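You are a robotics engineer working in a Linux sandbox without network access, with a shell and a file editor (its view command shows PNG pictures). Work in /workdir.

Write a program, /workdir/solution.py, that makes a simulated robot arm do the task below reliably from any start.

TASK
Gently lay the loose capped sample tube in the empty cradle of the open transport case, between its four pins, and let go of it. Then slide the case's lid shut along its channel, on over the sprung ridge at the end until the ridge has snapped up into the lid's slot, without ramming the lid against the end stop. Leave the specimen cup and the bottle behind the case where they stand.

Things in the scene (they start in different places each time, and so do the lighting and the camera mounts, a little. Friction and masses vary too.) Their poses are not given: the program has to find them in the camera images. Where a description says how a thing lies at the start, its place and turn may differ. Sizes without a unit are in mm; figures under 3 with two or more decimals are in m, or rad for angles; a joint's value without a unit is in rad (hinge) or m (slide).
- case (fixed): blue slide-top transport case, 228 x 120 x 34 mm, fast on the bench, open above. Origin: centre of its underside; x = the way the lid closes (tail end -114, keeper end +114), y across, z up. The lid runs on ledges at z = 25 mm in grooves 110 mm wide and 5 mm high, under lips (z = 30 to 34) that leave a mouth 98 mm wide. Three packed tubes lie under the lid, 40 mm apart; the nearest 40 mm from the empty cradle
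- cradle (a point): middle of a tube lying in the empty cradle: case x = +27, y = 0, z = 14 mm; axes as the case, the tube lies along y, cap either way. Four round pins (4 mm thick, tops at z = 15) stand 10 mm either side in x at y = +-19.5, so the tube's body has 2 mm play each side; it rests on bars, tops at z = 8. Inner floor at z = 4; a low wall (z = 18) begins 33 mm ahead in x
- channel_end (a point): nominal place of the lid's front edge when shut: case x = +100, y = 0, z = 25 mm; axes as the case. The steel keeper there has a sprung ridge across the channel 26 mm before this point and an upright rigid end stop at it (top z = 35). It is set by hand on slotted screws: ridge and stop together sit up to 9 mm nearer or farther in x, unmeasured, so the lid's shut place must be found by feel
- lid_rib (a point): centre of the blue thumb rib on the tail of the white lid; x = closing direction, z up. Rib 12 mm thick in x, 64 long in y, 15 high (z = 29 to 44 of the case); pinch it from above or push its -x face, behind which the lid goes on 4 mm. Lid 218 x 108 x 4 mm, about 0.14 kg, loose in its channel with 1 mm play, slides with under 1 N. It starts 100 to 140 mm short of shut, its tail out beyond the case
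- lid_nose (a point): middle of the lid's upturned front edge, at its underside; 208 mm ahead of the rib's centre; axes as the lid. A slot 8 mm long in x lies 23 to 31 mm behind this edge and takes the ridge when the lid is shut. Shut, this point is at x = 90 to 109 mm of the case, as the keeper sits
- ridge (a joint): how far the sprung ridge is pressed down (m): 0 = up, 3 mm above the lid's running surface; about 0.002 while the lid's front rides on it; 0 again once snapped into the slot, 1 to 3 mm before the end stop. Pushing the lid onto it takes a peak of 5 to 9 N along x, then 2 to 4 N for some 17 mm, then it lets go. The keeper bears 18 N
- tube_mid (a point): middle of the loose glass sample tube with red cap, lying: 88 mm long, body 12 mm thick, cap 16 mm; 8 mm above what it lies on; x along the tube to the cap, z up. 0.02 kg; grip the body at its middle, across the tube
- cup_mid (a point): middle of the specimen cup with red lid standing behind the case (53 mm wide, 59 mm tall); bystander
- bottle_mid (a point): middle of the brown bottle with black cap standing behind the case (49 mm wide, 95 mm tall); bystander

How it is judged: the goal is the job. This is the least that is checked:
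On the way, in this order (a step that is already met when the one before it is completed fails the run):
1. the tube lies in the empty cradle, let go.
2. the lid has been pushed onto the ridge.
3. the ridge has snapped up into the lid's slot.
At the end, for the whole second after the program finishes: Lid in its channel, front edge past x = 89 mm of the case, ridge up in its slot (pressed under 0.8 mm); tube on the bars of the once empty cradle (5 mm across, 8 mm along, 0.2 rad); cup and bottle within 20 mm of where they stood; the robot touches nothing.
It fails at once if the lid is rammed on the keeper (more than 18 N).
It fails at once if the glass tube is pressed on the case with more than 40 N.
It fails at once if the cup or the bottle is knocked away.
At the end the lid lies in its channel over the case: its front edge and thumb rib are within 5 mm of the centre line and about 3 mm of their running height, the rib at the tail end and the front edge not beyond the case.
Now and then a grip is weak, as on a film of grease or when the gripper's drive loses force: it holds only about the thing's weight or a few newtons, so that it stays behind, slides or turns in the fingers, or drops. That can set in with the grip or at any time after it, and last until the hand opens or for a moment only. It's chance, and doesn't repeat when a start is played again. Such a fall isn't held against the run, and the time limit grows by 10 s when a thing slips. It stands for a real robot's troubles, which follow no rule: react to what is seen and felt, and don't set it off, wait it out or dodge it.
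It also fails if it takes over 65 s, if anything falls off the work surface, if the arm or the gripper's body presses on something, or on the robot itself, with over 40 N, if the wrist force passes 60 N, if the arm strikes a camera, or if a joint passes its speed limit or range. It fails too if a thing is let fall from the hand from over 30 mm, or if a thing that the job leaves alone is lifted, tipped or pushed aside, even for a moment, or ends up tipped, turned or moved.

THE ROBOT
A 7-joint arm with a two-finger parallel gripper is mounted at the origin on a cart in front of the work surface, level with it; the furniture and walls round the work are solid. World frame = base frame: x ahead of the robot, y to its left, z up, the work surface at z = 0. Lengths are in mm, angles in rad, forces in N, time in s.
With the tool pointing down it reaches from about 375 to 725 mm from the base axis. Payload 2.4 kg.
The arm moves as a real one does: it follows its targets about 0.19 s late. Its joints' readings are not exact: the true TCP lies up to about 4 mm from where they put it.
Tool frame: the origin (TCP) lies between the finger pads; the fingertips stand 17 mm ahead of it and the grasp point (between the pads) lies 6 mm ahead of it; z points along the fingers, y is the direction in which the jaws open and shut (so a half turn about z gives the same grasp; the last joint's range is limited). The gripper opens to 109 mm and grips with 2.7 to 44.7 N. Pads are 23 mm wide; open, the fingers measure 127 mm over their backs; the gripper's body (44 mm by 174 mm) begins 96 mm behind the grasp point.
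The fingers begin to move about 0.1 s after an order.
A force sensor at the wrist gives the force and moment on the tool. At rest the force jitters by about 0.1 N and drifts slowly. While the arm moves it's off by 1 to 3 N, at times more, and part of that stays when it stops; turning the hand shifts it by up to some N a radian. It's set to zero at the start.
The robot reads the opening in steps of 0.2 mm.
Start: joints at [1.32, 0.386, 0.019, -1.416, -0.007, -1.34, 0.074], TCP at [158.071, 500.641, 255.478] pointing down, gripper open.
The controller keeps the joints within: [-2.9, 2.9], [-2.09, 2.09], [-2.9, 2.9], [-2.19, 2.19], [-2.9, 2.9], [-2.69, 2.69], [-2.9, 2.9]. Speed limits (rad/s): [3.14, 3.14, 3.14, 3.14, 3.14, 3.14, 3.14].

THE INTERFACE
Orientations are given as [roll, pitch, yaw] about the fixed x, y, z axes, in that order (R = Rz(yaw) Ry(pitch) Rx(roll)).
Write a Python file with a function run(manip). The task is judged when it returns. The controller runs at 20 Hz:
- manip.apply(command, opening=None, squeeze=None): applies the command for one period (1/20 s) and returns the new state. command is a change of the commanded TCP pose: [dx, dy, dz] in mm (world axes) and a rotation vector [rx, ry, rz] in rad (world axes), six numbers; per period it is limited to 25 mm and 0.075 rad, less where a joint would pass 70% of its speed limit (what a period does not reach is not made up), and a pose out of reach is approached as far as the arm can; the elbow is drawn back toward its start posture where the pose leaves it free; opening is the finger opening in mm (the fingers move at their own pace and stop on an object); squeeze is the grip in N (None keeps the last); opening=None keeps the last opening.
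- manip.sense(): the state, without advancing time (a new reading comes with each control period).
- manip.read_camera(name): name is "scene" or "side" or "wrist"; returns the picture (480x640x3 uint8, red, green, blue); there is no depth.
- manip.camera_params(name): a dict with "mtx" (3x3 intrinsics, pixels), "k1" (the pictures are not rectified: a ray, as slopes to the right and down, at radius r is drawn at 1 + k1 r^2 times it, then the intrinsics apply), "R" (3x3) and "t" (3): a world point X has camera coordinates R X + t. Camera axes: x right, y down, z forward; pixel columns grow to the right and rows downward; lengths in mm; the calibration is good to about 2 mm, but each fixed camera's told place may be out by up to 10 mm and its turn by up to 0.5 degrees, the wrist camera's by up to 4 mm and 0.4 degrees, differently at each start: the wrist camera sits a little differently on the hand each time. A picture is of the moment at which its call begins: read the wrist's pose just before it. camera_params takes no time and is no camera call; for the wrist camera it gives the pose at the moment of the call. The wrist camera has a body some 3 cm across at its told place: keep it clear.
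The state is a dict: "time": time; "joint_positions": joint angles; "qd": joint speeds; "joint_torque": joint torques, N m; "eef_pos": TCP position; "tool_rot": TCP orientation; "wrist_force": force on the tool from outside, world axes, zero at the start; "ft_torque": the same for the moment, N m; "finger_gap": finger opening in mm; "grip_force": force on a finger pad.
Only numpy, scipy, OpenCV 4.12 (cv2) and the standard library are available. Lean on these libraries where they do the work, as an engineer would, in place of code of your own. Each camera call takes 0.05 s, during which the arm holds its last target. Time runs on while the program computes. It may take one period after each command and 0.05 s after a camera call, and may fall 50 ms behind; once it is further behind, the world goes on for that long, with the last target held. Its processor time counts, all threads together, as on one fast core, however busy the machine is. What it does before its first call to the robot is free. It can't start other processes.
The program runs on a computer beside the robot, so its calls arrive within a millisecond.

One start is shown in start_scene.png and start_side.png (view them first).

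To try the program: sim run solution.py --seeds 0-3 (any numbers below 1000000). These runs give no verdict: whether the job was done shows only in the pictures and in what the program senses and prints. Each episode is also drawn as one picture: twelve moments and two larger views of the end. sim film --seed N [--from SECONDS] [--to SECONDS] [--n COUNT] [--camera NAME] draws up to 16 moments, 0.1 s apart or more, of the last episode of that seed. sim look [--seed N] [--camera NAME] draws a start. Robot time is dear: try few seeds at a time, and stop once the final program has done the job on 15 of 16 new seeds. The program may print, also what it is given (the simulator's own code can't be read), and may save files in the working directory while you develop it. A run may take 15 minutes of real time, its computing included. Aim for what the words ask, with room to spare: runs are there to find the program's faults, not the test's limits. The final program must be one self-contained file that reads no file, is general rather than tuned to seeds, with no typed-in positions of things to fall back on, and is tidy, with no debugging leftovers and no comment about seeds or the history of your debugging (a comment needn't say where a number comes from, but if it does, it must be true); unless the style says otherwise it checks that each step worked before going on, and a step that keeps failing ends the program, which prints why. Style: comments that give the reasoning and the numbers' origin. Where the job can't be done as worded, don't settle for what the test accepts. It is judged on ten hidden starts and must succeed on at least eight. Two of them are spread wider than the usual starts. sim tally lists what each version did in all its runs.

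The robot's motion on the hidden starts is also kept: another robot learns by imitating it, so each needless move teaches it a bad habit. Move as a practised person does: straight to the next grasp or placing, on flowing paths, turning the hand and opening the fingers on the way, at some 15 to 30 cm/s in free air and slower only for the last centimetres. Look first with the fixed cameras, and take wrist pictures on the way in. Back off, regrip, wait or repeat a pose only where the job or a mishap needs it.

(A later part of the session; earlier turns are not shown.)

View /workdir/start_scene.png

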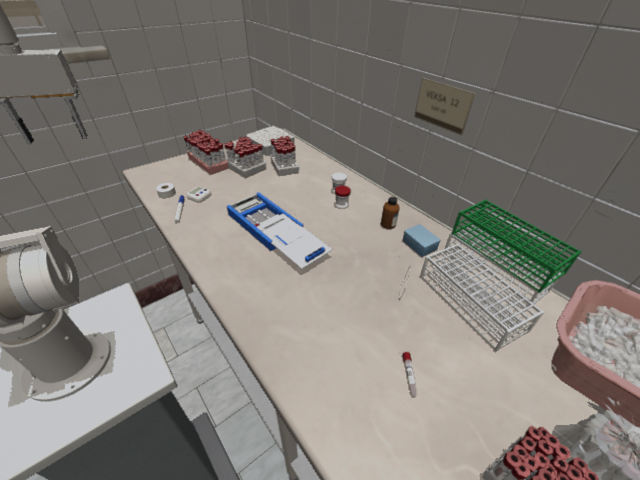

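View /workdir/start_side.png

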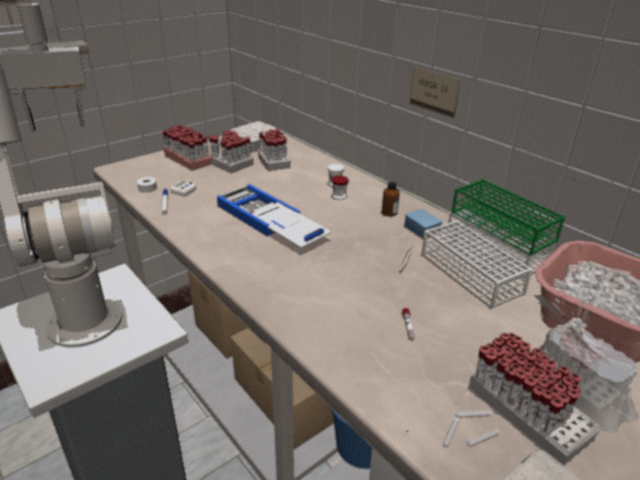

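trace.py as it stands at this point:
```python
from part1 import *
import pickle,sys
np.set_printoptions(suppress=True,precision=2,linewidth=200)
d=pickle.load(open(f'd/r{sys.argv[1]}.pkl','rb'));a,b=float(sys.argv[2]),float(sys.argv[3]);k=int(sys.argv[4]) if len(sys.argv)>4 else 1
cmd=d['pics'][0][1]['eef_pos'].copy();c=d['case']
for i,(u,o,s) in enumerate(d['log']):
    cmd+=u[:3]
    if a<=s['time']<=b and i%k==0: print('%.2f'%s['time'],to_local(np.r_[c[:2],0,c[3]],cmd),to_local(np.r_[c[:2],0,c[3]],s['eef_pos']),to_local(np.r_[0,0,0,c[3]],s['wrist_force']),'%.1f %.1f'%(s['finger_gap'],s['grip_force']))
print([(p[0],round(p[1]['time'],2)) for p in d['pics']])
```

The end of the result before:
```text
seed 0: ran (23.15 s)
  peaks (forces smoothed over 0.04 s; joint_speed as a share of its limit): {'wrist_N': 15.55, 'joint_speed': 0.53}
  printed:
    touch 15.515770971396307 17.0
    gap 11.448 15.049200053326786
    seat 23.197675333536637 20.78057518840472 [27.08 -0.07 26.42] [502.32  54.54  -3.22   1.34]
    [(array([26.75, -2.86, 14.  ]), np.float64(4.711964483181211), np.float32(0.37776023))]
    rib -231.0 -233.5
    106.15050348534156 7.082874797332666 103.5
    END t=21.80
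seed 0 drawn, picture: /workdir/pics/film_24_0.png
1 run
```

View /workdir/pics/film_24_0.png

```bash
cd /workdir; python3 trace.py 0 0 4 3;python3 trace.py 0 4 22
```

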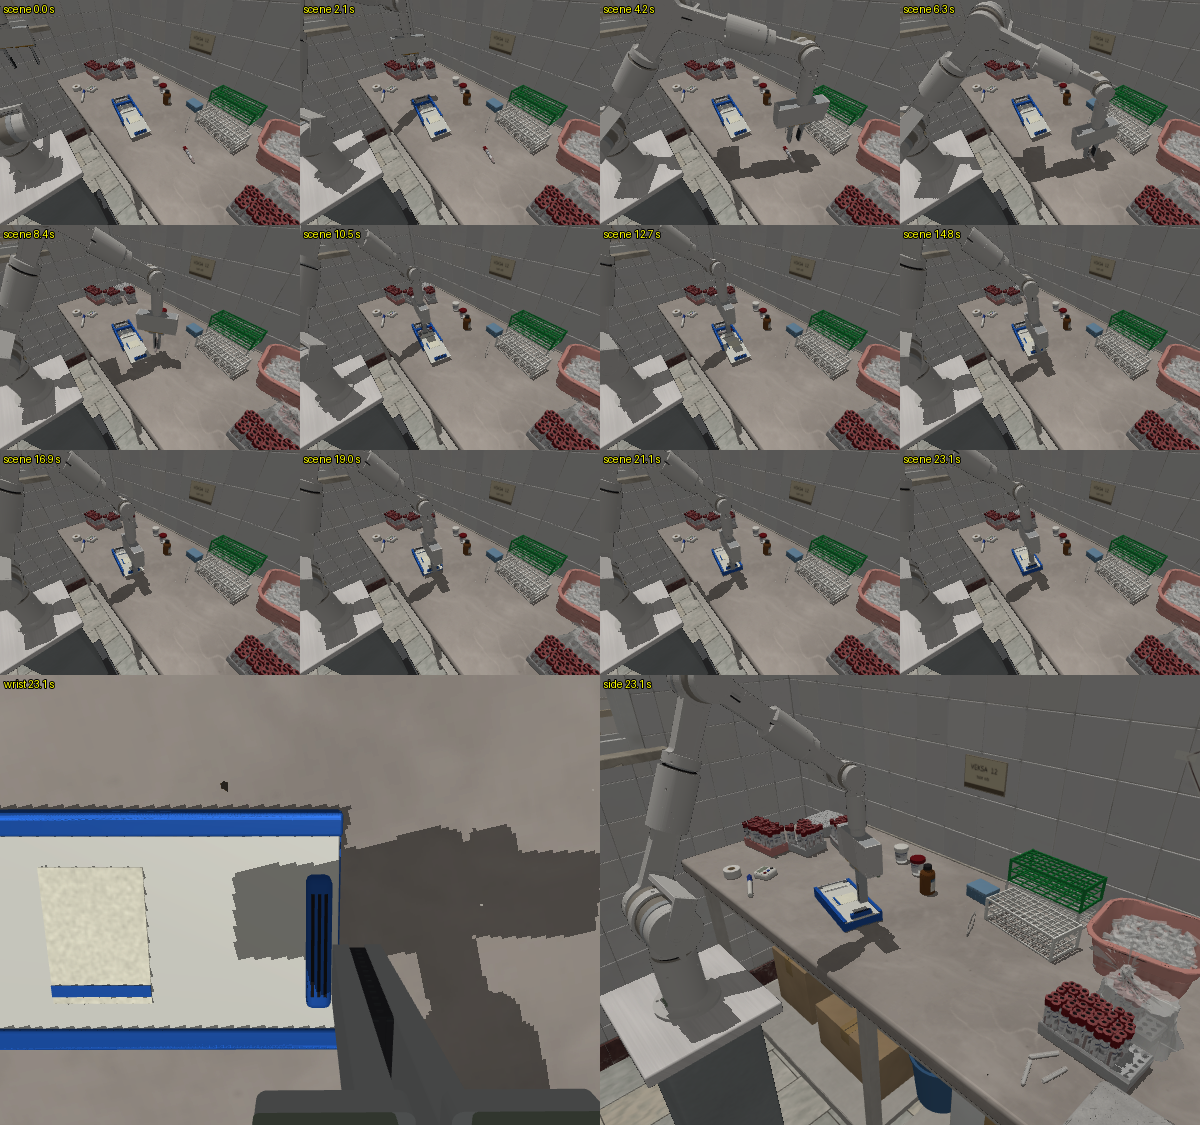

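```text
0.15 [353.19 439.07 255.15] [353.13 439.99 255.28] [ 0.06  0.02 -0.07] 108.9 0.0
0.30 [354.   427.03 253.64] [353.87 439.15 255.54] [-0.34  0.3   0.  ] 99.9 0.0
0.45 [354.81 396.03 249.78] [354.39 429.37 255.41] [-0.33  0.78  0.64] 78.5 0.0
0.60 [352.94 353.44 244.54] [355.2  399.96 251.96] [-0.27  1.2   0.04] 56.4 0.0
0.75 [347.43 309.71 239.17] [353.85 360.2  247.07] [-0.77  1.43  0.63] 35.6 0.0
0.90 [338.23 266.09 233.81] [349.04 317.05 241.79] [-0.37  0.55 -0.29] 32.1 0.0
1.05 [325.33 222.89 228.44] [340.58 273.46 236.45] [0.33 0.2  0.06] 32.0 0.0
1.20 [308.74 180.42 223.08] [328.44 230.17 231.1 ] [ 1.23 -0.49 -0.51] 32.0 0.0
1.35 [288.48 139.   217.72] [312.6  187.55 225.75] [ 0.78  0.66 -1.29] 32.0 0.0
1.50 [264.64  98.95 212.35] [293.09 145.91 220.41] [ 1.28  0.06 -0.13] 32.0 0.0
1.65 [237.28  60.58 206.99] [269.98 105.57 215.06] [ 1.15 -0.1   0.57] 32.0 0.0
1.80 [206.55  24.19 201.62] [243.34  66.85 209.71] [ 0.45  0.61 -0.37] 32.0 0.0
1.95 [172.57  -9.91 196.26] [213.29  30.04 204.35] [ 0.69 -1.2  -0.59] 32.0 0.0
2.10 [135.52 -41.44 190.9 ] [179.71  -4.73 199.05] [0.22 0.19 0.58] 32.0 0.0
2.25 [ 95.59 -70.12 185.53] [142.64 -37.19 193.78] [ 0.23 -0.5   0.72] 32.0 0.0
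2.40 [ 53.02 -95.69 180.17] [103.23 -66.38 188.43] [ 0.26 -0.22 -0.81] 32.0 0.0
2.55 [   8.03 -117.92  174.81] [ 61.38 -92.4  183.06] [ 0.21 -0.17 -0.14] 32.0 0.0
2.70 [ -39.1  -136.57  169.44] [  16.89 -115.25  177.71] [ 1.    0.01 -0.99] 32.0 0.0
2.85 [ -88.08 -151.45  164.08] [ -29.85 -134.6   172.35] [-0.53 -0.81  0.5 ] 32.0 0.0
3.00 [-138.62 -162.37  158.71] [ -78.49 -150.24  167.  ] [-1.4  -0.12  0.34] 32.0 0.0
3.15 [-190.39 -169.19  153.35] [-128.75 -162.03  161.66] [ 0.59 -0.64 -0.53] 32.0 0.0
3.30 [-243.05 -171.77  147.99] [-180.31 -169.79  156.31] [-0.21 -0.62 -0.54] 32.0 0.0
3.45 [-296.25 -170.02  142.62] [-232.86 -173.33  150.97] [ 0.15 -0.03  0.89] 32.0 0.0
3.60 [-349.52 -163.89  137.27] [-286.05 -172.64  145.61] [-0.01  0.3  -1.31] 32.0 0.0
3.75 [-394.61 -155.21  132.73] [-339.25 -167.53  140.31] [ 0.13 -0.5  -0.54] 32.0 0.0
3.90 [-417.58 -149.53  128.81] [-389.59 -157.94  135.85] [-1.96 -0.3  -1.01] 32.0 0.0
[('wrist', 0.0), ('scene', 0.05), ('wrist', 4.25), ('wrist', 4.8), ('wrist', 8.9), ('wrist', 9.85), ('wrist', 11.05), ('wrist', 12.0), ('wrist', 13.05), ('wrist', 21.75), ('wrist', 21.8)]
4.00 [-421.37 -148.51  123.2 ] [-408.36 -152.89  132.95] [-0.09  0.55 -0.16] 32.0 0.0
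4.05 [-421.54 -148.46  118.85] [-414.44 -150.9   131.04] [-0.68 -0.27 -0.05] 32.0 0.0
4.10 [-421.54 -148.46  113.41] [-418.1  -150.38  128.81] [-0.78 -0.42 -0.17] 32.0 0.0
4.15 [-421.54 -148.46  107.02] [-420.32 -151.37  126.08] [-0.35 -0.41  0.41] 32.0 0.0
4.20 [-421.56 -148.14   99.94] [-421.22 -152.1   121.89] [-0.38 -0.86  0.87] 32.0 0.0
4.25 [-421.58 -147.71   92.5 ] [-421.15 -151.74  116.5 ] [-0.43 -0.83  0.76] 32.0 0.0
4.35 [-421.95 -147.22   77.52] [-420.27 -149.69  103.9 ] [-0.35 -0.05 -1.  ] 32.0 0.0
4.40 [-422.66 -146.9    70.28] [-420.34 -149.7    98.21] [0.11 0.3  0.7 ] 32.0 0.0
4.45 [-423.43 -146.56   63.63] [-420.35 -149.9    91.08] [ 0.42 -0.72 -0.34] 32.0 0.0
4.50 [-424.04 -146.24   57.85] [-419.97 -149.65   83.15] [-0.03 -0.4  -0.54] 32.0 0.0
4.55 [-424.42 -146.04   53.13] [-419.53 -149.39   75.55] [ 0.99 -0.63 -0.84] 32.0 0.0
4.60 [-424.72 -145.91   49.57] [-419.2  -149.33   68.65] [ 0.58 -0.44 -0.26] 32.0 0.0
4.65 [-425.12 -145.77   47.16] [-419.01 -149.26   62.59] [ 0.54 -0.62 -0.62] 32.0 0.0
4.70 [-425.62 -145.62   45.76] [-419.7  -148.92   57.49] [-0.27  0.03  0.  ] 32.0 0.0
4.75 [-426.08 -145.49   45.14] [-420.83 -148.43   53.47] [-0.61  0.01 -0.07] 32.0 0.0
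4.80 [-426.42 -145.41   45.  ] [-421.94 -148.     50.48] [-0.    0.21 -0.67] 32.0 0.0
4.90 [-426.56 -145.45   45.  ] [-424.17 -147.26   47.17] [ 0.12 -0.16 -0.23] 32.0 0.0
4.95 [-426.4  -145.61   45.  ] [-425.27 -146.92   46.44] [ 0.38 -0.07 -0.36] 32.0 0.0
5.00 [-426.1  -145.81   45.  ] [-426.31 -146.6    46.03] [ 0.01 -0.02 -0.18] 32.0 0.0
5.05 [-425.73 -146.01   45.  ] [-427.31 -146.29   45.79] [ 0.02  0.02 -0.06] 32.0 0.0
5.10 [-425.28 -146.2    45.  ] [-428.27 -145.98   45.66] [-0.16  0.37 -0.46] 32.0 0.0
5.15 [-424.71 -146.43   43.75] [-428.15 -146.07   45.58] [-0.31  0.68 -0.35] 32.0 0.0
5.20 [-424.16 -146.66   41.25] [-427.45 -146.49   45.41] [-0.35  0.15 -0.1 ] 32.0 0.0
5.25 [-423.67 -146.85   37.5 ] [-426.92 -146.78   44.85] [-0.67  0.06  0.32] 32.0 0.0
5.30 [-423.24 -147.01   32.88] [-426.44 -147.05   43.57] [ 0.1  -0.33 -0.04] 32.0 0.0
5.35 [-422.87 -147.13   29.41] [-425.84 -147.32   41.35] [ 0.25 -0.01  0.82] 32.0 0.0
5.40 [-422.56 -147.23   26.8 ] [-425.13 -147.51   38.25] [ 0.27  0.39 -0.58] 32.0 0.0
5.45 [-422.35 -147.3    24.85] [-424.31 -147.65   34.85] [-0.1   0.2   0.19] 32.0 0.0
5.50 [-422.23 -147.36   23.39] [-423.52 -147.81   31.64] [-0.31  0.32 -0.34] 32.0 0.0
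5.55 [-422.21 -147.39   22.29] [-422.85 -148.     28.91] [0.3  0.04 0.46] 32.0 0.0
5.60 [-422.27 -147.41   21.47] [-422.27 -148.22   26.7 ] [ 0.04  0.31 -0.01] 32.0 0.0
5.65 [-422.4  -147.39   20.85] [-421.76 -148.47   24.96] [0.03 0.41 0.11] 32.0 0.0
5.70 [-422.59 -147.35   20.35] [-421.32 -148.7    23.62] [-0.14  0.04 -0.11] 32.0 0.0
5.75 [-422.83 -147.28   19.85] [-420.94 -148.93   22.58] [-0.09 -0.24  0.07] 32.0 0.0
5.80 [-423.12 -147.18   19.35] [-420.61 -149.14   21.78] [ 0.18  0.01 -0.12] 32.0 0.0
5.85 [-423.44 -147.06   18.85] [-420.34 -149.31   21.11] [ 0.17 -0.04 -0.19] 32.0 0.0
5.90 [-423.8  -146.92   18.35] [-420.1  -149.45   20.52] [-0.2  -0.09  0.18] 32.0 0.0
5.95 [-424.19 -146.76   17.85] [-419.92 -149.55   19.97] [ 0.   -0.4  -0.01] 32.0 0.0
6.00 [-424.6  -146.58   17.35] [-419.76 -149.63   19.43] [ 0.62 -0.43  0.24] 32.0 0.0
6.05 [-425.03 -146.4    16.85] [-420.34 -149.42   18.89] [0.21 0.05 0.05] 32.0 0.0
6.10 [-425.39 -146.24   16.35] [-421.41 -148.97   18.4 ] [ 0.62  0.04 -0.05] 32.0 0.0
6.15 [-425.62 -146.14   15.85] [-422.4  -148.57   17.89] [ 0.26 -0.07  0.  ] 32.0 0.0
6.20 [-425.73 -146.09   15.35] [-423.31 -148.19   17.38] [ 0.14 -0.19  0.1 ] 32.0 0.0
6.25 [-425.73 -146.08   14.85] [-424.16 -147.83   16.86] [-0.02  0.15 -0.07] 32.0 0.0
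6.30 [-425.64 -146.11   14.35] [-424.96 -147.49   16.36] [-0.05  0.19 -0.08] 32.0 0.0
6.35 [-425.44 -146.19   13.85] [-425.72 -147.17   15.85] [ 0.3  -0.03  0.23] 32.0 0.0
6.40 [-425.15 -146.3    13.35] [-426.24 -147.02   15.56] [ 0.79 -0.07  1.63] 32.0 0.8
6.45 [-424.81 -146.43   12.85] [-426.23 -147.03   15.52] [1.27 0.65 4.16] 32.0 2.0
6.50 [-424.46 -146.56   16.02] [-426.15 -147.05   15.47] [0.7  1.66 6.63] 32.0 3.3
6.55 [-424.12 -146.69   16.02] [-426.12 -147.06   15.46] [0.27 1.77 6.65] 32.0 3.3
6.60 [-423.79 -146.81   16.02] [-425.98 -145.59   15.37] [1.09 6.45 8.64] 28.8 4.0
6.65 [-423.47 -147.12   16.02] [-425.85 -143.11   15.22] [ 4.38  9.71 14.16] 23.1 7.3
6.70 [-423.17 -147.72   16.02] [-426.65 -143.21   15.22] [ 2.67  4.41 11.57] 16.2 5.7
6.75 [-422.77 -148.31   16.02] [-427.06 -143.19   15.24] [2.41 4.89 9.51] 11.4 16.4
6.80 [-422.32 -148.9    16.02] [-427.03 -143.2    15.21] [ 1.94  5.78 13.92] 11.4 18.6
6.85 [-421.88 -149.49   16.02] [-427.03 -143.21   15.24] [1.51 5.55 9.97] 11.4 16.9
6.90 [-421.44 -150.08   16.02] [-427.03 -143.23   15.26] [0.97 5.88 7.53] 11.4 15.5
6.95 [-420.99 -150.66   16.02] [-427.05 -144.11   15.31] [-0.3   3.14  3.45] 11.4 15.0
7.00 [-420.55 -151.14   16.09] [-426.73 -145.64   15.35] [-0.47  1.9   1.77] 11.4 15.0
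7.05 [-420.14 -151.44   16.62] [-425.85 -147.24   15.38] [-1.21  0.98  1.2 ] 11.4 15.1
7.10 [-419.87 -151.4    18.  ] [-424.25 -148.88   15.43] [0.2  0.56 0.66] 11.4 15.1
7.15 [-419.76 -151.3    20.51] [-422.56 -150.52   15.6 ] [ 0.4  -0.11  0.02] 11.4 15.0
7.20 [-419.86 -151.02   24.29] [-420.99 -151.65   16.12] [ 0.31  0.04 -0.24] 11.4 15.0
7.25 [-420.14 -150.59   29.31] [-419.33 -152.24   16.52] [ 0.03 -0.01 -1.01] 11.4 15.0
7.30 [-420.51 -150.06   35.39] [-417.6  -152.39   17.52] [-0.24 -0.19 -1.35] 11.4 15.0
7.35 [-420.45 -149.3    42.19] [-415.99 -152.27   20.51] [ 0.88 -0.69 -0.44] 11.4 15.0
7.40 [-419.36 -148.16   49.31] [-416.16 -151.71   25.28] [ 0.03  0.15 -0.18] 11.4 15.0
7.45 [-416.58 -146.54   56.27] [-416.79 -151.14   31.29] [ 0.46  0.25 -0.74] 11.4 15.0
7.50 [-410.96 -144.7    62.65] [-417.27 -150.69   37.99] [ 0.3  -0.   -0.16] 11.4 15.0
7.55 [-403.27 -142.19   68.08] [-417.73 -150.14   45.07] [ 0.56 -0.57 -0.83] 11.4 15.0
7.60 [-393.61 -139.03   72.31] [-418.17 -149.     52.78] [-1.47 -0.44 -0.52] 11.4 15.0
7.65 [-382.27 -135.32   75.26] [-414.35 -147.32   59.68] [-1.85  0.51 -0.02] 11.4 15.0
7.70 [-369.71 -131.21   77.02] [-407.29 -145.45   65.26] [-0.21 -0.37 -0.75] 11.4 15.0
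7.75 [-356.52 -126.9    77.81] [-398.47 -142.58   69.82] [-0.61  0.38  0.38] 11.4 15.0
7.80 [-343.21 -122.55   78.  ] [-388.22 -139.52   73.33] [ 0.07 -0.65  0.21] 11.4 15.0
7.85 [-329.9 -118.2   78. ] [-376.6  -136.12   75.83] [-0.08 -1.26  0.37] 11.4 15.0
7.90 [-316.6  -113.85   78.  ] [-364.05 -132.43   77.43] [ 0.77 -0.53  0.7 ] 11.4 15.0
7.95 [-303.29 -109.5    78.  ] [-351.   -128.44   78.37] [ 0.08 -0.27  0.47] 11.4 15.0
8.00 [-289.98 -105.15   78.  ] [-337.68 -124.12   78.91] [-0.66 -0.19 -0.12] 11.4 15.0
8.05 [-276.68 -100.8    78.  ] [-324.23 -119.45   79.21] [ 0.24 -0.62 -1.04] 11.4 15.0
8.10 [-263.37  -96.45   78.  ] [-310.79 -114.79   79.34] [-0.08 -1.11  0.23] 11.4 15.0
8.15 [-250.06  -92.1    78.  ] [-297.44 -110.6    79.44] [-1.35 -0.46 -0.41] 11.4 15.0
8.20 [-236.75  -87.75   78.  ] [-284.05 -106.32   79.51] [-0.03 -0.3   0.15] 11.4 15.0
8.25 [-223.45  -83.4    78.  ] [-270.64 -102.01   79.54] [-1.04 -1.98 -0.24] 11.4 15.0
8.30 [-210.14  -79.04   78.  ] [-257.22  -97.71   79.56] [-0.67 -2.4  -0.24] 11.4 15.0
8.35 [-196.83  -74.69   78.  ] [-243.79  -93.39   79.57] [-1.94 -1.17  0.36] 11.4 15.0
8.40 [-183.53  -70.34   78.  ] [-230.35  -89.08   79.58] [-0.99 -1.93  0.75] 11.4 15.0
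8.45 [-170.22  -65.99   78.  ] [-216.9   -84.75   79.58] [-1.08 -0.95  0.18] 11.4 15.0
8.50 [-156.91  -61.64   78.  ] [-203.44  -80.42   79.58] [-0.53 -2.   -0.28] 11.4 15.0
8.55 [-143.61  -57.29   78.  ] [-189.97  -76.09   79.58] [-1.36 -2.53 -0.57] 11.4 15.0
8.60 [-130.3   -52.94   78.  ] [-176.51  -71.75   79.58] [-1.68 -2.88 -0.83] 11.4 15.0
8.65 [-116.99  -48.59   78.  ] [-163.04  -67.39   79.58] [-3.1  -2.79 -1.35] 11.4 15.0
8.70 [-103.69  -44.24   78.  ] [-149.56  -63.03   79.58] [-2.08 -2.56  0.22] 11.4 15.0
8.75 [-90.38 -39.89  78.  ] [-136.09  -58.67   79.58] [-0.68 -3.61  0.07] 11.4 15.0
8.80 [-77.07 -35.54  78.  ] [-122.62  -54.29   79.58] [-0.9  -3.23 -0.77] 11.4 15.0
8.85 [-63.76 -31.19  78.  ] [-109.15  -49.9    79.57] [-1.26 -1.68 -1.22] 11.4 15.0
8.90 [-50.46 -26.84  78.  ] [-95.67 -45.51  79.57] [-2.55 -3.07 -0.6 ] 11.4 15.0
9.00 [-28.93 -19.68  78.  ] [-68.6  -36.74  79.51] [-1.44 -2.27  0.8 ] 11.4 15.0
9.05 [-11.47 -13.64  78.  ] [-58.09 -33.27  79.47] [-3.25 -2.43 -0.07] 11.4 15.0
9.10 [-0.24 -9.52 78.  ] [-48.23 -29.66  79.7 ] [-2.5  -2.46 -0.76] 11.4 15.0
9.15 [ 9.26 -5.9  78.  ] [-36.74 -25.76  80.5 ] [-3.56 -3.83  0.94] 11.4 15.0
9.20 [16.72 -3.02 78.  ] [-20.95 -20.89  80.7 ] [-3.11 -3.56 -1.06] 11.4 15.0
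9.25 [22.01 -0.99 78.  ] [ -6.34 -15.87  81.23] [-2.74 -3.22  0.26] 11.4 15.0
9.30 [25.29  0.22 77.92] [  5.56 -11.63  81.32] [-2.11 -2.61 -0.86] 11.4 15.0
9.35 [26.92  0.77 77.39] [13.57 -8.54 81.61] [-1.99 -3.5  -0.41] 11.4 15.0
9.40 [27.46  0.94 76.05] [19.91 -5.99 81.67] [-2.5  -2.23  0.48] 11.4 15.0
9.45 [27.5   0.96 73.72] [24.37 -4.14 81.55] [-1.79 -3.04  0.29] 11.4 15.0
9.50 [27.5   0.96 70.44] [26.7  -3.1  81.07] [-2.38 -2.83 -0.12] 11.4 15.0
9.55 [27.34  1.44 66.46] [27.97 -2.64 79.71] [-2.46 -3.21  0.06] 11.4 15.0
9.60 [27.19  1.91 62.17] [28.5  -2.07 77.16] [-3.23 -3.94  0.9 ] 11.4 15.0
9.65 [27.03  2.34 58.05] [29.13 -1.21 73.72] [-3.08 -3.58  0.32] 11.4 15.0
9.70 [26.8   2.67 54.52] [29.22 -0.47 69.73] [-2.51 -3.32 -0.22] 11.4 15.0
9.75 [26.56  2.9  51.89] [28.93  0.17 65.55] [-3.09 -3.12 -0.18] 11.4 15.0
9.80 [26.36  3.06 50.25] [28.53  0.72 61.5 ] [-2.46 -3.18 -0.08] 11.4 15.0
9.85 [26.2   3.15 49.5 ] [28.07  1.17 57.91] [-2.57 -3.2   0.1 ] 11.4 15.0
9.95 [25.99  2.44 49.32] [27.23  1.7  52.95] [-2.66 -2.97 -0.37] 11.4 15.0
10.00 [25.9   1.81 49.32] [26.87  1.69 51.62] [-2.76 -2.96 -0.51] 11.4 15.0
10.05 [25.92  1.65 49.32] [26.68  1.47 50.8 ] [-2.46 -2.74 -0.45] 11.4 15.0
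10.10 [25.98  1.64 48.07] [26.53  1.08 50.31] [-2.53 -3.17  0.01] 11.4 15.0
10.15 [26.06  1.64 45.57] [26.43  0.71 49.94] [-2.23 -3.24 -0.1 ] 11.4 15.0
10.20 [26.14  1.63 41.82] [26.4   0.42 49.26] [-2.6  -3.02 -0.09] 11.4 15.0
10.25 [26.21  1.59 37.31] [26.44  0.24 47.89] [-2.71 -2.66  0.32] 11.4 15.0
10.30 [26.28  1.56 33.93] [26.52  0.15 45.62] [-2.9  -3.38  0.48] 11.4 15.0
10.35 [26.34  1.54 31.39] [26.58  0.19 42.58] [-3.24 -3.19 -0.28] 11.4 15.0
10.40 [26.39  1.52 29.49] [26.63  0.3  39.3 ] [-2.32 -2.84 -0.08] 11.4 15.0
10.45 [26.43  1.48 28.06] [26.66  0.38 36.23] [-2.19 -2.86 -0.62] 11.4 15.0
10.50 [26.47  1.44 26.99] [26.69  0.41 33.58] [-2.69 -3.17  0.11] 11.4 15.0
10.55 [26.51  1.39 26.19] [26.75  0.39 31.41] [-2.65 -3.25 -0.01] 11.4 15.0
10.60 [26.54  1.34 25.59] [26.79  0.33 29.7 ] [-2.74 -3.51  0.03] 11.4 15.0
10.65 [26.56  1.3  25.09] [26.86  0.27 28.36] [-2.87 -3.51  0.12] 11.4 15.0
10.70 [26.58  1.27 24.59] [26.9   0.2  27.32] [-2.66 -3.61  0.15] 11.4 15.0
10.75 [26.59  1.25 24.09] [26.96  0.13 26.51] [-2.85 -2.9   0.12] 11.4 15.0
10.80 [26.6   1.23 23.59] [27.    0.06 25.83] [-2.92 -2.92 -0.02] 11.4 15.0
10.85 [26.6   1.22 23.09] [27.03  0.02 25.24] [-2.75 -2.95 -0.07] 11.4 15.0
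10.90 [26.6   1.22 22.59] [27.05 -0.02 24.68] [-2.56 -3.25  0.06] 11.4 15.0
10.95 [26.59  1.22 22.09] [27.07 -0.04 24.15] [-2.64 -3.26 -0.24] 11.4 15.0
11.00 [26.58  1.23 21.59] [27.08 -0.05 23.63] [-2.54 -3.36 -0.53] 11.4 15.0
11.05 [26.57  1.23 21.09] [27.08 -0.07 23.2 ] [-2.47 -3.08  2.87] 11.4 15.0
11.15 [26.56  1.24 23.2 ] [27.12 -0.15 22.87] [-2.61 -1.35  9.48] 11.4 15.0
11.20 [26.55  1.26 23.2 ] [27.13 -0.2  22.72] [-2.52 -1.42 10.03] 11.4 15.0
11.25 [26.53  1.28 23.2 ] [27.57 -1.24 21.98] [-1.96 -3.83 -1.32] 14.6 0.0
11.30 [26.46  1.43 23.2 ] [27.26 -0.89 21.82] [-3.05 -2.93 -0.22] 18.1 0.0
11.35 [26.43  1.54 23.2 ] [26.92 -0.15 21.63] [-2.8  -2.78  0.23] 19.4 0.0
11.40 [26.44  1.56 23.2 ] [26.56  0.75 21.34] [-2.84 -3.13 -0.2 ] 19.7 0.0
11.45 [26.49  1.47 23.29] [26.43  1.09 21.42] [-2.68 -3.16 -0.4 ] 19.9 0.0
11.50 [26.56  1.34 23.9 ] [26.45  1.06 21.71] [-2.62 -3.06 -0.58] 20.0 0.0
11.55 [26.63  1.21 25.47] [26.53  0.94 22.1 ] [-2.43 -3.19 -0.2 ] 20.0 0.0
11.60 [26.68  1.1  28.3 ] [26.68  0.64 22.69] [-2.62 -3.01 -0.11] 20.0 0.0
11.65 [26.72  1.02 32.48] [26.76  0.47 23.64] [-2.54 -3.28  0.1 ] 20.0 0.0
11.70 [26.75  0.96 37.9 ] [26.66  0.63 25.16] [-2.91 -3.25 -0.39] 20.0 0.0
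11.75 [26.79  0.89 44.26] [26.4   1.18 27.61] [-3.32 -3.5  -0.57] 20.0 0.0
11.80 [26.86  0.74 51.1 ] [26.09  1.92 31.39] [-2.85 -2.36 -0.28] 20.0 0.0
11.85 [26.97  0.51 57.9 ] [26.27  1.36 36.3 ] [-3.26 -2.97 -0.2 ] 20.0 0.0
11.90 [27.06  0.35 64.15] [26.5   0.72 42.11] [-2.93 -3.8  -0.5 ] 20.0 0.0
11.95 [27.12  0.26 69.4 ] [26.75  0.17 48.36] [-2.92 -4.32 -0.67] 20.0 0.0
< truncated lines 183-205 >
...4.39 -2.2   0.98] 0.5 0.0
13.25 [-238.99    0.53   78.  ] [-199.62   -1.37   78.66] [-2.7  -3.23 -0.71] 0.5 0.0
13.30 [-244.72    0.53   78.  ] [-211.17   -0.88   78.9 ] [-2.17 -3.97 -0.96] 0.5 0.0
13.35 [-248.69    0.53   78.  ] [-222.74   -0.08   79.42] [-2.42 -4.14  0.38] 0.5 0.0
13.40 [-250.93    0.53   78.  ] [-234.24    0.43   79.76] [-4.22 -3.09 -0.39] 0.5 0.0
13.45 [-251.83    0.53   77.92] [-241.94    0.6    80.02] [-3.66 -2.56  0.96] 0.5 0.0
13.50 [-251.98    0.53   77.4 ] [-245.8     0.57   79.85] [-2.83 -2.85 -0.04] 0.5 0.0
13.55 [-251.98    0.53   76.08] [-248.82    0.42   79.58] [-2.71 -3.03 -0.1 ] 0.5 0.0
13.60 [-251.98    0.53   73.79] [-250.41    0.34   79.08] [-2.99 -3.16 -0.07] 0.5 0.0
13.65 [-252.07    0.49   70.54] [-251.12    0.07   78.19] [-2.97 -2.8  -0.28] 0.5 0.0
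13.70 [-252.16    0.48   66.58] [-251.42   -0.81   76.94] [-2.78 -3.1   0.04] 0.5 0.0
13.75 [-252.23    0.58   62.28] [-251.57   -2.06   75.11] [-2.46 -3.22  0.54] 0.5 0.0
13.80 [-252.28    0.82   58.1 ] [-251.66   -2.99   72.25] [-3.3  -3.11  0.83] 0.5 0.0
13.85 [-252.32    1.18   54.47] [-251.66   -3.07   68.67] [-2.64 -2.91  0.73] 0.5 0.0
13.90 [-252.36    1.55   51.69] [-251.57   -2.21   64.73] [-3.03 -2.68  0.22] 0.5 0.0
13.95 [-252.41    1.82   49.91] [-251.47   -0.99   60.85] [-2.9  -2.27  0.29] 0.5 0.0
14.00 [-252.48    1.93   49.03] [-251.45   -0.     57.32] [-2.2  -2.96  0.31] 0.5 0.0
14.05 [-252.41    1.94   48.79] [-251.52    0.24   54.49] [-2.33 -2.79 -0.16] 0.5 0.0
14.10 [-251.56    1.91   48.78] [-251.56    0.48   52.39] [-2.54 -2.82  0.44] 0.5 0.0
14.15 [-249.38    1.85   48.78] [-251.59    0.62   51.01] [-2.25 -2.87 -0.15] 0.5 0.0
14.20 [-245.67    1.78   48.78] [-251.34    0.66   50.18] [-2.72 -3.13 -0.01] 0.5 0.0
14.25 [-240.57    1.78   48.78] [-250.84    0.72   49.71] [-3.12 -3.11  0.11] 0.5 0.0
14.30 [-234.7     1.78   48.78] [-249.35    0.79   49.35] [-3.09 -3.08  0.16] 0.5 0.0
14.35 [-228.7     1.78   48.78] [-246.28    0.88   48.88] [-3.07 -3.32 -0.03] 0.5 0.0
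14.40 [-222.7     1.78   48.78] [-241.97    0.97   48.33] [-3.79 -3.75 -0.15] 0.5 0.0
14.45 [-216.7     1.78   48.78] [-237.56    0.9    47.88] [-4.11 -2.84  0.1 ] 0.5 0.5
14.50 [-210.7     1.78   48.78] [-231.96    0.29   47.62] [-3.38 -3.04  0.84] 0.5 0.4
14.55 [-204.7     1.78   48.78] [-225.73   -0.06   47.64] [-3.31 -3.45 -0.01] 0.5 0.3
14.60 [-198.7     1.78   48.78] [-219.52    0.14   47.78] [-3.   -3.11  0.12] 0.5 0.2
14.65 [-192.7     1.78   48.78] [-213.28    0.29   47.95] [-3.31 -3.03 -0.06] 0.5 0.2
14.70 [-186.7     1.78   48.78] [-207.15    0.42   48.17] [-3.14 -3.16 -0.24] 0.5 0.2
14.75 [-180.84    1.78   48.78] [-201.11    0.51   48.37] [-3.47 -3.12  0.12] 0.5 0.2
14.80 [-175.74    1.78   48.78] [-195.07    0.58   48.51] [-3.28 -3.1   0.26] 0.5 0.1
14.85 [-171.97    1.78   48.78] [-189.1     0.69   48.62] [-3.09 -2.82 -0.65] 0.5 0.1
14.90 [-169.74    1.78   48.78] [-183.41    0.88   48.71] [-3.45 -2.74 -0.53] 0.5 0.1
14.95 [-168.84    1.78   48.78] [-178.01    1.09   48.79] [-3.25 -2.67 -0.26] 0.5 0.1
15.00 [-168.7     1.78   48.78] [-172.89    0.98   48.84] [-3.34 -2.89 -0.58] 0.5 0.2
15.05 [-168.7     1.78   48.78] [-169.44    0.79   48.85] [-2.82 -3.1   0.41] 0.5 0.0
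15.10 [-168.7     1.78   48.78] [-168.48    0.78   48.92] [-2.63 -3.    0.23] 0.5 0.1
15.15 [-168.75    1.68   48.78] [-168.06    0.78   48.95] [-3.1  -2.53 -0.17] 0.5 0.1
15.20 [-168.76    1.59   48.78] [-167.95    0.77   48.96] [-3.44 -2.83 -0.03] 0.5 0.1
15.25 [-168.76    1.5    48.78] [-167.94    0.75   48.96] [-3.07 -2.83  0.19] 0.5 0.1
15.30 [-168.77    1.41   48.78] [-167.96    0.63   48.97] [-3.11 -3.11 -0.02] 0.5 0.0
15.35 [-168.27    1.33   48.78] [-167.96    0.56   48.96] [-3.24 -3.05  0.12] 0.5 0.0
15.40 [-167.77    1.33   48.78] [-167.95    0.52   48.94] [-3.17 -2.94  0.02] 0.5 0.1
15.45 [-167.27    1.33   48.78] [-167.95    0.47   48.92] [-2.98 -3.06  0.06] 0.5 0.1
15.50 [-166.77    1.33   48.78] [-167.96    0.41   48.91] [-3.26 -3.08 -0.03] 0.5 0.0
15.55 [-166.27    1.33   48.78] [-167.97    0.36   48.92] [-3.42 -2.98 -0.24] 0.5 0.0
15.60 [-165.77    1.33   48.78] [-167.97    0.3    48.93] [-3.47 -3.12  0.05] 0.5 0.1
15.65 [-165.27    1.33   48.78] [-167.98    0.24   48.95] [-3.26 -3.38 -0.18] 0.5 0.1
15.70 [-164.77    1.33   48.78] [-167.98    0.14   48.97] [-2.95 -3.17  0.01] 0.5 0.0
15.75 [-164.27    1.33   48.78] [-167.62    0.08   49.01] [-3.29 -3.61 -0.32] 0.5 0.2
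15.80 [-163.77    1.33   48.78] [-166.82    0.03   49.01] [-2.9  -3.04 -0.44] 0.5 0.1
15.85 [-163.27    1.33   48.78] [-166.     -0.05   49.03] [-3.06 -2.89 -0.17] 0.5 0.1
15.90 [-162.77    1.33   48.78] [-165.19   -0.1    49.06] [-2.94 -3.05 -0.33] 0.5 0.1
15.95 [-162.27    1.33   48.78] [-164.42   -0.15   49.08] [-2.65 -3.04 -0.18] 0.5 0.1
16.00 [-161.77    1.33   48.78] [-163.7    -0.1    49.06] [-2.93 -3.04  0.17] 0.5 0.2
16.05 [-161.27    1.33   48.78] [-163.04   -0.07   49.06] [-3.25 -3.03  0.01] 0.5 0.2
16.10 [-160.77    1.33   48.78] [-162.39   -0.04   49.06] [-2.9  -3.35  0.16] 0.5 0.2
16.15 [-160.27    1.33   48.78] [-161.77   -0.01   49.06] [-3.12 -3.13 -0.15] 0.5 0.2
16.20 [-159.77    1.33   48.78] [-161.19    0.     49.05] [-3.33 -3.22 -0.12] 0.5 0.2
16.25 [-159.27    1.33   48.78] [-160.63    0.02   49.05] [-3.3  -3.25  0.24] 0.5 0.2
16.30 [-158.77    1.33   48.78] [-160.08    0.03   49.04] [-3.39 -3.23  0.04] 0.5 0.2
16.35 [-158.27    1.33   48.78] [-159.55    0.05   49.03] [-3.36 -2.9   0.36] 0.5 0.2
16.40 [-157.77    1.33   48.78] [-159.04    0.06   49.02] [-3.53 -2.69  0.18] 0.5 0.2
16.45 [-157.27    1.33   48.78] [-158.53    0.07   49.01] [-3.29 -2.95  0.03] 0.5 0.2
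16.50 [-156.77    1.33   48.78] [-158.03    0.05   49.01] [-2.99 -3.28 -0.03] 0.5 0.2
16.55 [-156.27    1.33   48.78] [-157.53    0.05   49.01] [-2.88 -3.08  0.08] 0.5 0.2
16.60 [-155.77    1.33   48.78] [-157.03    0.06   49.  ] [-3.17 -3.17  0.2 ] 0.5 0.2
16.65 [-155.27    1.33   48.78] [-156.54    0.06   49.  ] [-3.02 -3.04  0.08] 0.5 0.2
16.70 [-154.77    1.33   48.78] [-156.04    0.06   49.  ] [-2.99 -2.86 -0.03] 0.5 0.2
16.75 [-154.27    1.33   48.78] [-155.54    0.06   48.99] [-2.94 -2.83  0.04] 0.5 0.2
16.80 [-153.77    1.33   48.78] [-155.04    0.07   48.99] [-3.04 -3.25  0.01] 0.5 0.2
16.85 [-153.27    1.33   48.78] [-154.55    0.06   48.99] [-3.05 -3.14  0.2 ] 0.5 0.2
16.90 [-152.77    1.33   48.78] [-154.05    0.06   48.99] [-3.07 -3.59  0.17] 0.5 0.2
16.95 [-152.27    1.33   48.78] [-153.55    0.06   48.99] [-3.52 -3.36 -0.02] 0.5 0.2
17.00 [-151.77    1.33   48.78] [-153.05    0.06   48.99] [-3.47 -3.29  0.16] 0.5 0.2
17.05 [-151.27    1.33   48.78] [-152.55    0.05   48.99] [-3.36 -3.37  0.38] 0.5 0.2
17.10 [-150.77    1.33   48.78] [-152.05    0.05   49.  ] [-2.97 -3.39  0.44] 0.5 0.2
17.15 [-150.27    1.33   48.78] [-151.55    0.05   48.99] [-3.27 -2.91  0.33] 0.5 0.2
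17.20 [-149.77    1.33   48.78] [-151.05    0.05   48.99] [-3.35 -3.28  0.11] 0.5 0.2
17.25 [-149.27    1.33   48.78] [-150.56    0.04   48.99] [-3.29 -2.79  0.15] 0.5 0.2
17.30 [-148.77    1.33   48.78] [-150.05    0.03   48.99] [-3.37 -2.96  0.03] 0.5 0.2
17.35 [-148.27    1.33   48.78] [-149.55    0.03   48.99] [-3.37 -3.25 -0.11] 0.5 0.2
17.40 [-147.77    1.33   48.78] [-149.05    0.02   48.99] [-3.53 -2.98  0.07] 0.5 0.2
17.45 [-147.27    1.33   48.78] [-148.55    0.02   48.99] [-3.62 -3.   -0.01] 0.5 0.2
17.50 [-146.77    1.33   48.78] [-148.05    0.01   48.99] [-3.69 -3.04 -0.1 ] 0.5 0.2
17.55 [-146.27    1.33   48.78] [-147.55    0.01   48.99] [-3.36 -3.13 -0.43] 0.5 0.2
17.60 [-145.77    1.33   48.78] [-147.05    0.     48.99] [-3.47 -2.96 -0.6 ] 0.5 0.2
17.65 [-145.27    1.33   48.78] [-146.55    0.     48.99] [-3.43 -2.98 -0.56] 0.5 0.2
17.70 [-144.77    1.33   48.78] [-146.05    0.     48.98] [-3.29 -2.77 -0.15] 0.5 0.2
17.75 [-144.27    1.33   48.78] [-145.55    0.01   48.98] [-3.15 -2.78 -0.13] 0.5 0.2
17.80 [-143.77    1.33   48.78] [-145.05    0.01   48.97] [-2.91 -2.9   0.21] 0.5 0.2
17.85 [-143.27    1.33   48.78] [-144.55    0.01   48.97] [-2.78 -2.92 -0.27] 0.5 0.2
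17.90 [-142.77    1.33   48.78] [-144.05    0.06   48.96] [-2.82 -3.01 -0.09] 0.5 0.2
17.95 [-142.27    1.33   48.78] [-143.56    0.09   48.96] [-2.81 -3.05  0.26] 0.5 0.2
18.00 [-141.77    1.33   48.78] [-143.06    0.12   48.95] [-2.9  -3.09  0.32] 0.5 0.2
18.05 [-141.27    1.33   48.78] [-142.57    0.15   48.94] [-3.09 -3.34  0.39] 0.5 0.2
18.10 [-140.77    1.33   48.78] [-142.12    0.19   48.94] [-3.47 -3.27  0.1 ] 0.5 0.4
18.15 [-140.27    1.33   48.78] [-141.77    0.23   48.93] [-3.49 -3.28 -0.36] 0.5 0.3
18.20 [-139.77    1.33   48.78] [-141.27    0.25   48.92] [-3.7  -3.08 -0.68] 0.5 0.3
18.25 [-139.27    1.33   48.78] [-140.76    0.28   48.9 ] [-3.85 -2.84 -0.48] 0.5 0.3
18.30 [-138.77    1.33   48.78] [-140.44    0.29   48.9 ] [-4.27 -3.61 -0.54] 0.5 0.7
18.35 [-138.27    1.33   48.78] [-140.43    0.28   48.93] [-4.44 -3.28 -0.93] 0.5 0.7
18.40 [-137.77    1.33   48.78] [-140.42    0.22   48.98] [-4.36 -3.33 -0.83] 0.5 0.7
18.45 [-137.27    1.33   48.78] [-140.32    0.22   49.01] [-5.97 -3.07 -0.64] 0.5 1.4
18.50 [-136.77    1.33   48.78] [-140.3     0.25   49.04] [-6.14 -3.29 -0.54] 0.5 1.5
18.55 [-136.27    1.33   48.78] [-140.29    0.29   49.08] [-6.04 -3.41 -0.51] 0.5 1.6
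18.60 [-135.77    1.33   48.78] [-140.28    0.34   49.13] [-5.95 -3.2  -0.44] 0.5 1.5
18.65 [-135.27    1.33   48.78] [-140.25    0.39   49.19] [-6.37 -3.32 -0.85] 0.5 1.6
18.70 [-134.77    1.33   48.78] [-139.82    0.38   49.17] [-7.49 -3.73 -0.75] 0.5 2.3
18.75 [-134.27    1.33   48.78] [-139.23    0.38   49.13] [-8.21 -3.53 -0.62] 0.5 2.6
18.80 [-133.77    1.33   48.78] [-138.69    0.39   49.12] [-8.38 -3.56 -0.69] 0.5 2.9
18.85 [-133.27    1.33   48.78] [-138.46    0.38   49.13] [-9.47 -3.84 -0.5 ] 0.5 3.3
18.90 [-132.77    1.33   48.78] [-138.34    0.4    49.14] [-10.34  -4.14  -0.6 ] 0.5 3.7
18.95 [-132.27    1.33   48.78] [-138.19    0.4    49.15] [-10.79  -4.29  -0.56] 0.5 4.0
19.00 [-131.77    1.33   48.78] [-138.03    0.4    49.17] [-11.52  -4.22  -0.41] 0.5 4.2
19.05 [-131.27    1.33   48.78] [-137.92    0.4    49.19] [-11.85  -4.59  -0.35] 0.5 4.4
19.10 [-130.77    1.33   48.78] [-137.67    0.4    49.2 ] [-11.67  -4.45  -0.23] 0.5 4.2
19.15 [-130.27    1.33   48.78] [-135.9     0.38   49.06] [-7.44 -3.74 -0.51] 0.5 1.9
19.20 [-129.77    1.33   48.78] [-133.68    0.35   48.95] [-6.04 -3.28  1.06] 0.5 1.8
19.25 [-129.27    1.33   48.78] [-132.53    0.34   48.95] [-6.29 -3.27  1.03] 0.5 1.8
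19.30 [-128.77    1.33   48.78] [-131.49    0.32   48.96] [-6.41 -3.14  0.51] 0.5 1.8
19.35 [-128.27    1.33   48.78] [-130.48    0.31   48.97] [-6.5  -3.44 -0.22] 0.5 1.7
19.40 [-127.77    1.33   48.78] [-129.58    0.3    48.98] [-6.53 -3.45 -0.43] 0.5 1.7
19.45 [-127.27    1.33   48.78] [-128.77    0.29   48.99] [-5.9  -3.39 -0.16] 0.5 1.6
19.50 [-126.77    1.33   48.78] [-128.06    0.27   49.01] [-5.81 -3.63 -0.39] 0.5 1.6
19.55 [-126.27    1.33   48.78] [-127.43    0.26   49.04] [-5.78 -3.72 -0.58] 0.5 1.6
19.60 [-125.77    1.33   48.78] [-126.86    0.26   49.07] [-5.45 -3.89 -0.42] 0.5 1.5
19.65 [-125.27    1.33   48.78] [-126.33    0.25   49.11] [-5.49 -3.61 -0.1 ] 0.5 1.5
19.70 [-124.77    1.33   48.78] [-125.81    0.24   49.15] [-5.82 -3.7  -0.43] 0.5 1.5
19.75 [-124.27    1.33   48.78] [-125.3     0.24   49.18] [-5.89 -3.46 -0.2 ] 0.5 1.5
19.80 [-123.77    1.33   48.78] [-124.8     0.23   49.21] [-5.58 -3.5  -0.2 ] 0.5 1.5
19.85 [-123.27    1.33   48.78] [-124.29    0.23   49.24] [-6.03 -3.43 -0.46] 0.5 1.5
19.90 [-122.77    1.33   48.78] [-123.82    0.22   49.27] [-5.94 -3.26 -0.29] 0.5 1.5
19.95 [-122.27    1.33   48.78] [-123.37    0.22   49.3 ] [-6.08 -3.47 -0.09] 0.5 1.5
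20.00 [-121.77    1.33   48.78] [-122.92    0.21   49.34] [-5.67 -3.64 -0.19] 0.5 1.5
20.05 [-121.27    1.33   48.78] [-122.45    0.2    49.37] [-5.85 -3.44 -0.39] 0.5 1.5
20.10 [-120.77    1.33   48.78] [-121.98    0.19   49.39] [-5.83 -3.59 -0.14] 0.5 1.5
20.15 [-120.27    1.33   48.78] [-121.48    0.19   49.41] [-5.86 -3.71 -0.  ] 0.5 1.5
20.20 [-119.77    1.33   48.78] [-120.98    0.18   49.42] [-5.83 -3.55 -0.05] 0.5 1.5
20.25 [-119.27    1.33   48.78] [-120.48    0.17   49.44] [-5.78 -3.3  -0.32] 0.5 1.5
20.30 [-118.77    1.33   48.78] [-119.97    0.17   49.46] [-5.76 -3.27 -0.07] 0.5 1.5
20.35 [-118.27    1.33   48.78] [-118.98    0.15   49.43] [-5.28 -3.12 -0.28] 0.5 0.5
20.40 [-117.77    1.33   48.78] [-116.97    0.07   49.3 ] [-8.64 -3.44  1.58] 0.5 3.5
20.45 [-117.27    1.33   48.78] [-117.14    0.12   49.36] [-4.15 -3.38 -0.11] 0.5 0.4
20.50 [-116.77    1.33   48.78] [-117.06    0.17   49.41] [-5.27 -3.35 -0.86] 0.5 1.2
20.55 [-116.27    1.33   48.78] [-117.03    0.19   49.38] [-6.02 -3.46 -0.49] 0.5 1.7
20.60 [-115.77    1.33   48.78] [-117.04    0.18   49.38] [-5.67 -3.51 -0.07] 0.5 1.5
20.65 [-115.27    1.33   48.78] [-117.02    0.16   49.38] [-6.17 -3.33  0.24] 0.5 1.8
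20.70 [-114.77    1.33   48.78] [-116.98    0.12   49.38] [-7.18 -3.14  0.71] 0.5 2.3
20.75 [-114.27    1.33   48.78] [-116.94    0.09   49.38] [-8.06 -3.09  1.27] 0.5 2.7
20.80 [-113.77    1.33   48.78] [-116.92    0.08   49.38] [-8.73 -3.09  1.39] 0.5 3.1
20.85 [-113.27    1.33   48.78] [-116.9     0.07   49.39] [-9.38 -3.03  1.53] 0.5 3.3
20.90 [-112.77    1.33   48.78] [-116.87    0.06   49.4 ] [-9.83 -3.13  1.17] 0.5 3.6
20.95 [-112.27    1.33   48.78] [-116.85    0.06   49.4 ] [-10.26  -3.08   1.22] 0.5 3.9
21.00 [-116.27    1.33   48.78] [-116.83    0.06   49.41] [-11.01  -3.01   1.19] 0.5 4.1
21.05 [-115.8     1.32   48.78] [-116.83    0.06   49.41] [-10.7   -3.11   1.22] 0.5 4.0
21.10 [-115.27    1.32   48.78] [-116.84    0.05   49.41] [-10.05  -3.01   1.48] 0.5 3.7
21.15 [-114.68    1.31   48.78] [-116.87    0.05   49.4 ] [-9.2  -3.07  1.5 ] 0.5 3.4
21.20 [-114.13    1.3    48.78] [-116.87    0.04   49.41] [-9.23 -2.95  1.64] 0.5 3.4
21.25 [-113.97    1.3    48.78] [-116.87    0.05   49.4 ] [-9.33 -3.    1.49] 0.5 3.4
21.30 [-113.8     1.29   49.16] [-116.87    0.04   49.4 ] [-9.14 -2.96  1.57] 0.5 3.4
21.35 [-113.64    1.29   51.59] [-116.87    0.05   49.4 ] [-9.41 -2.96  1.64] 0.5 3.4
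21.40 [-113.47    1.28   57.28] [-116.87    0.07   49.43] [-9.1  -3.61 -0.11] 0.5 3.4
21.45 [-113.31    1.27   66.  ] [-116.86    0.26   49.74] [-9.15 -4.13 -1.39] 0.5 3.3
21.50 [-113.15    1.24   76.27] [-116.79    0.69   51.68] [-9.03 -4.26 -4.06] 0.5 3.2
21.55 [-112.99    1.16   85.93] [-116.69    1.65   55.89] [-8.87 -2.29 -3.82] 0.5 3.2
21.60 [-112.85    0.96   93.08] [-115.48    1.82   62.33] [-4.39 -2.84 -1.04] 0.5 0.0
21.65 [-112.85    0.74   96.89] [-109.38    0.78   70.11] [ 1.64 -2.18 -0.18] 0.5 0.0
21.70 [-113.58    0.65   97.97] [-104.86   -0.7    77.97] [ 0.15 -2.61  0.58] 0.5 0.0
21.75 [-114.86    0.73   98.  ] [-104.66   -1.09   84.47] [-1.49 -3.16  0.48] 0.5 0.0
[('wrist', 0.0), ('scene', 0.05), ('wrist', 4.25), ('wrist', 4.8), ('wrist', 8.9), ('wrist', 9.85), ('wrist', 11.05), ('wrist', 12.0), ('wrist', 13.05), ('wrist', 21.75), ('wrist', 21.8)]
```

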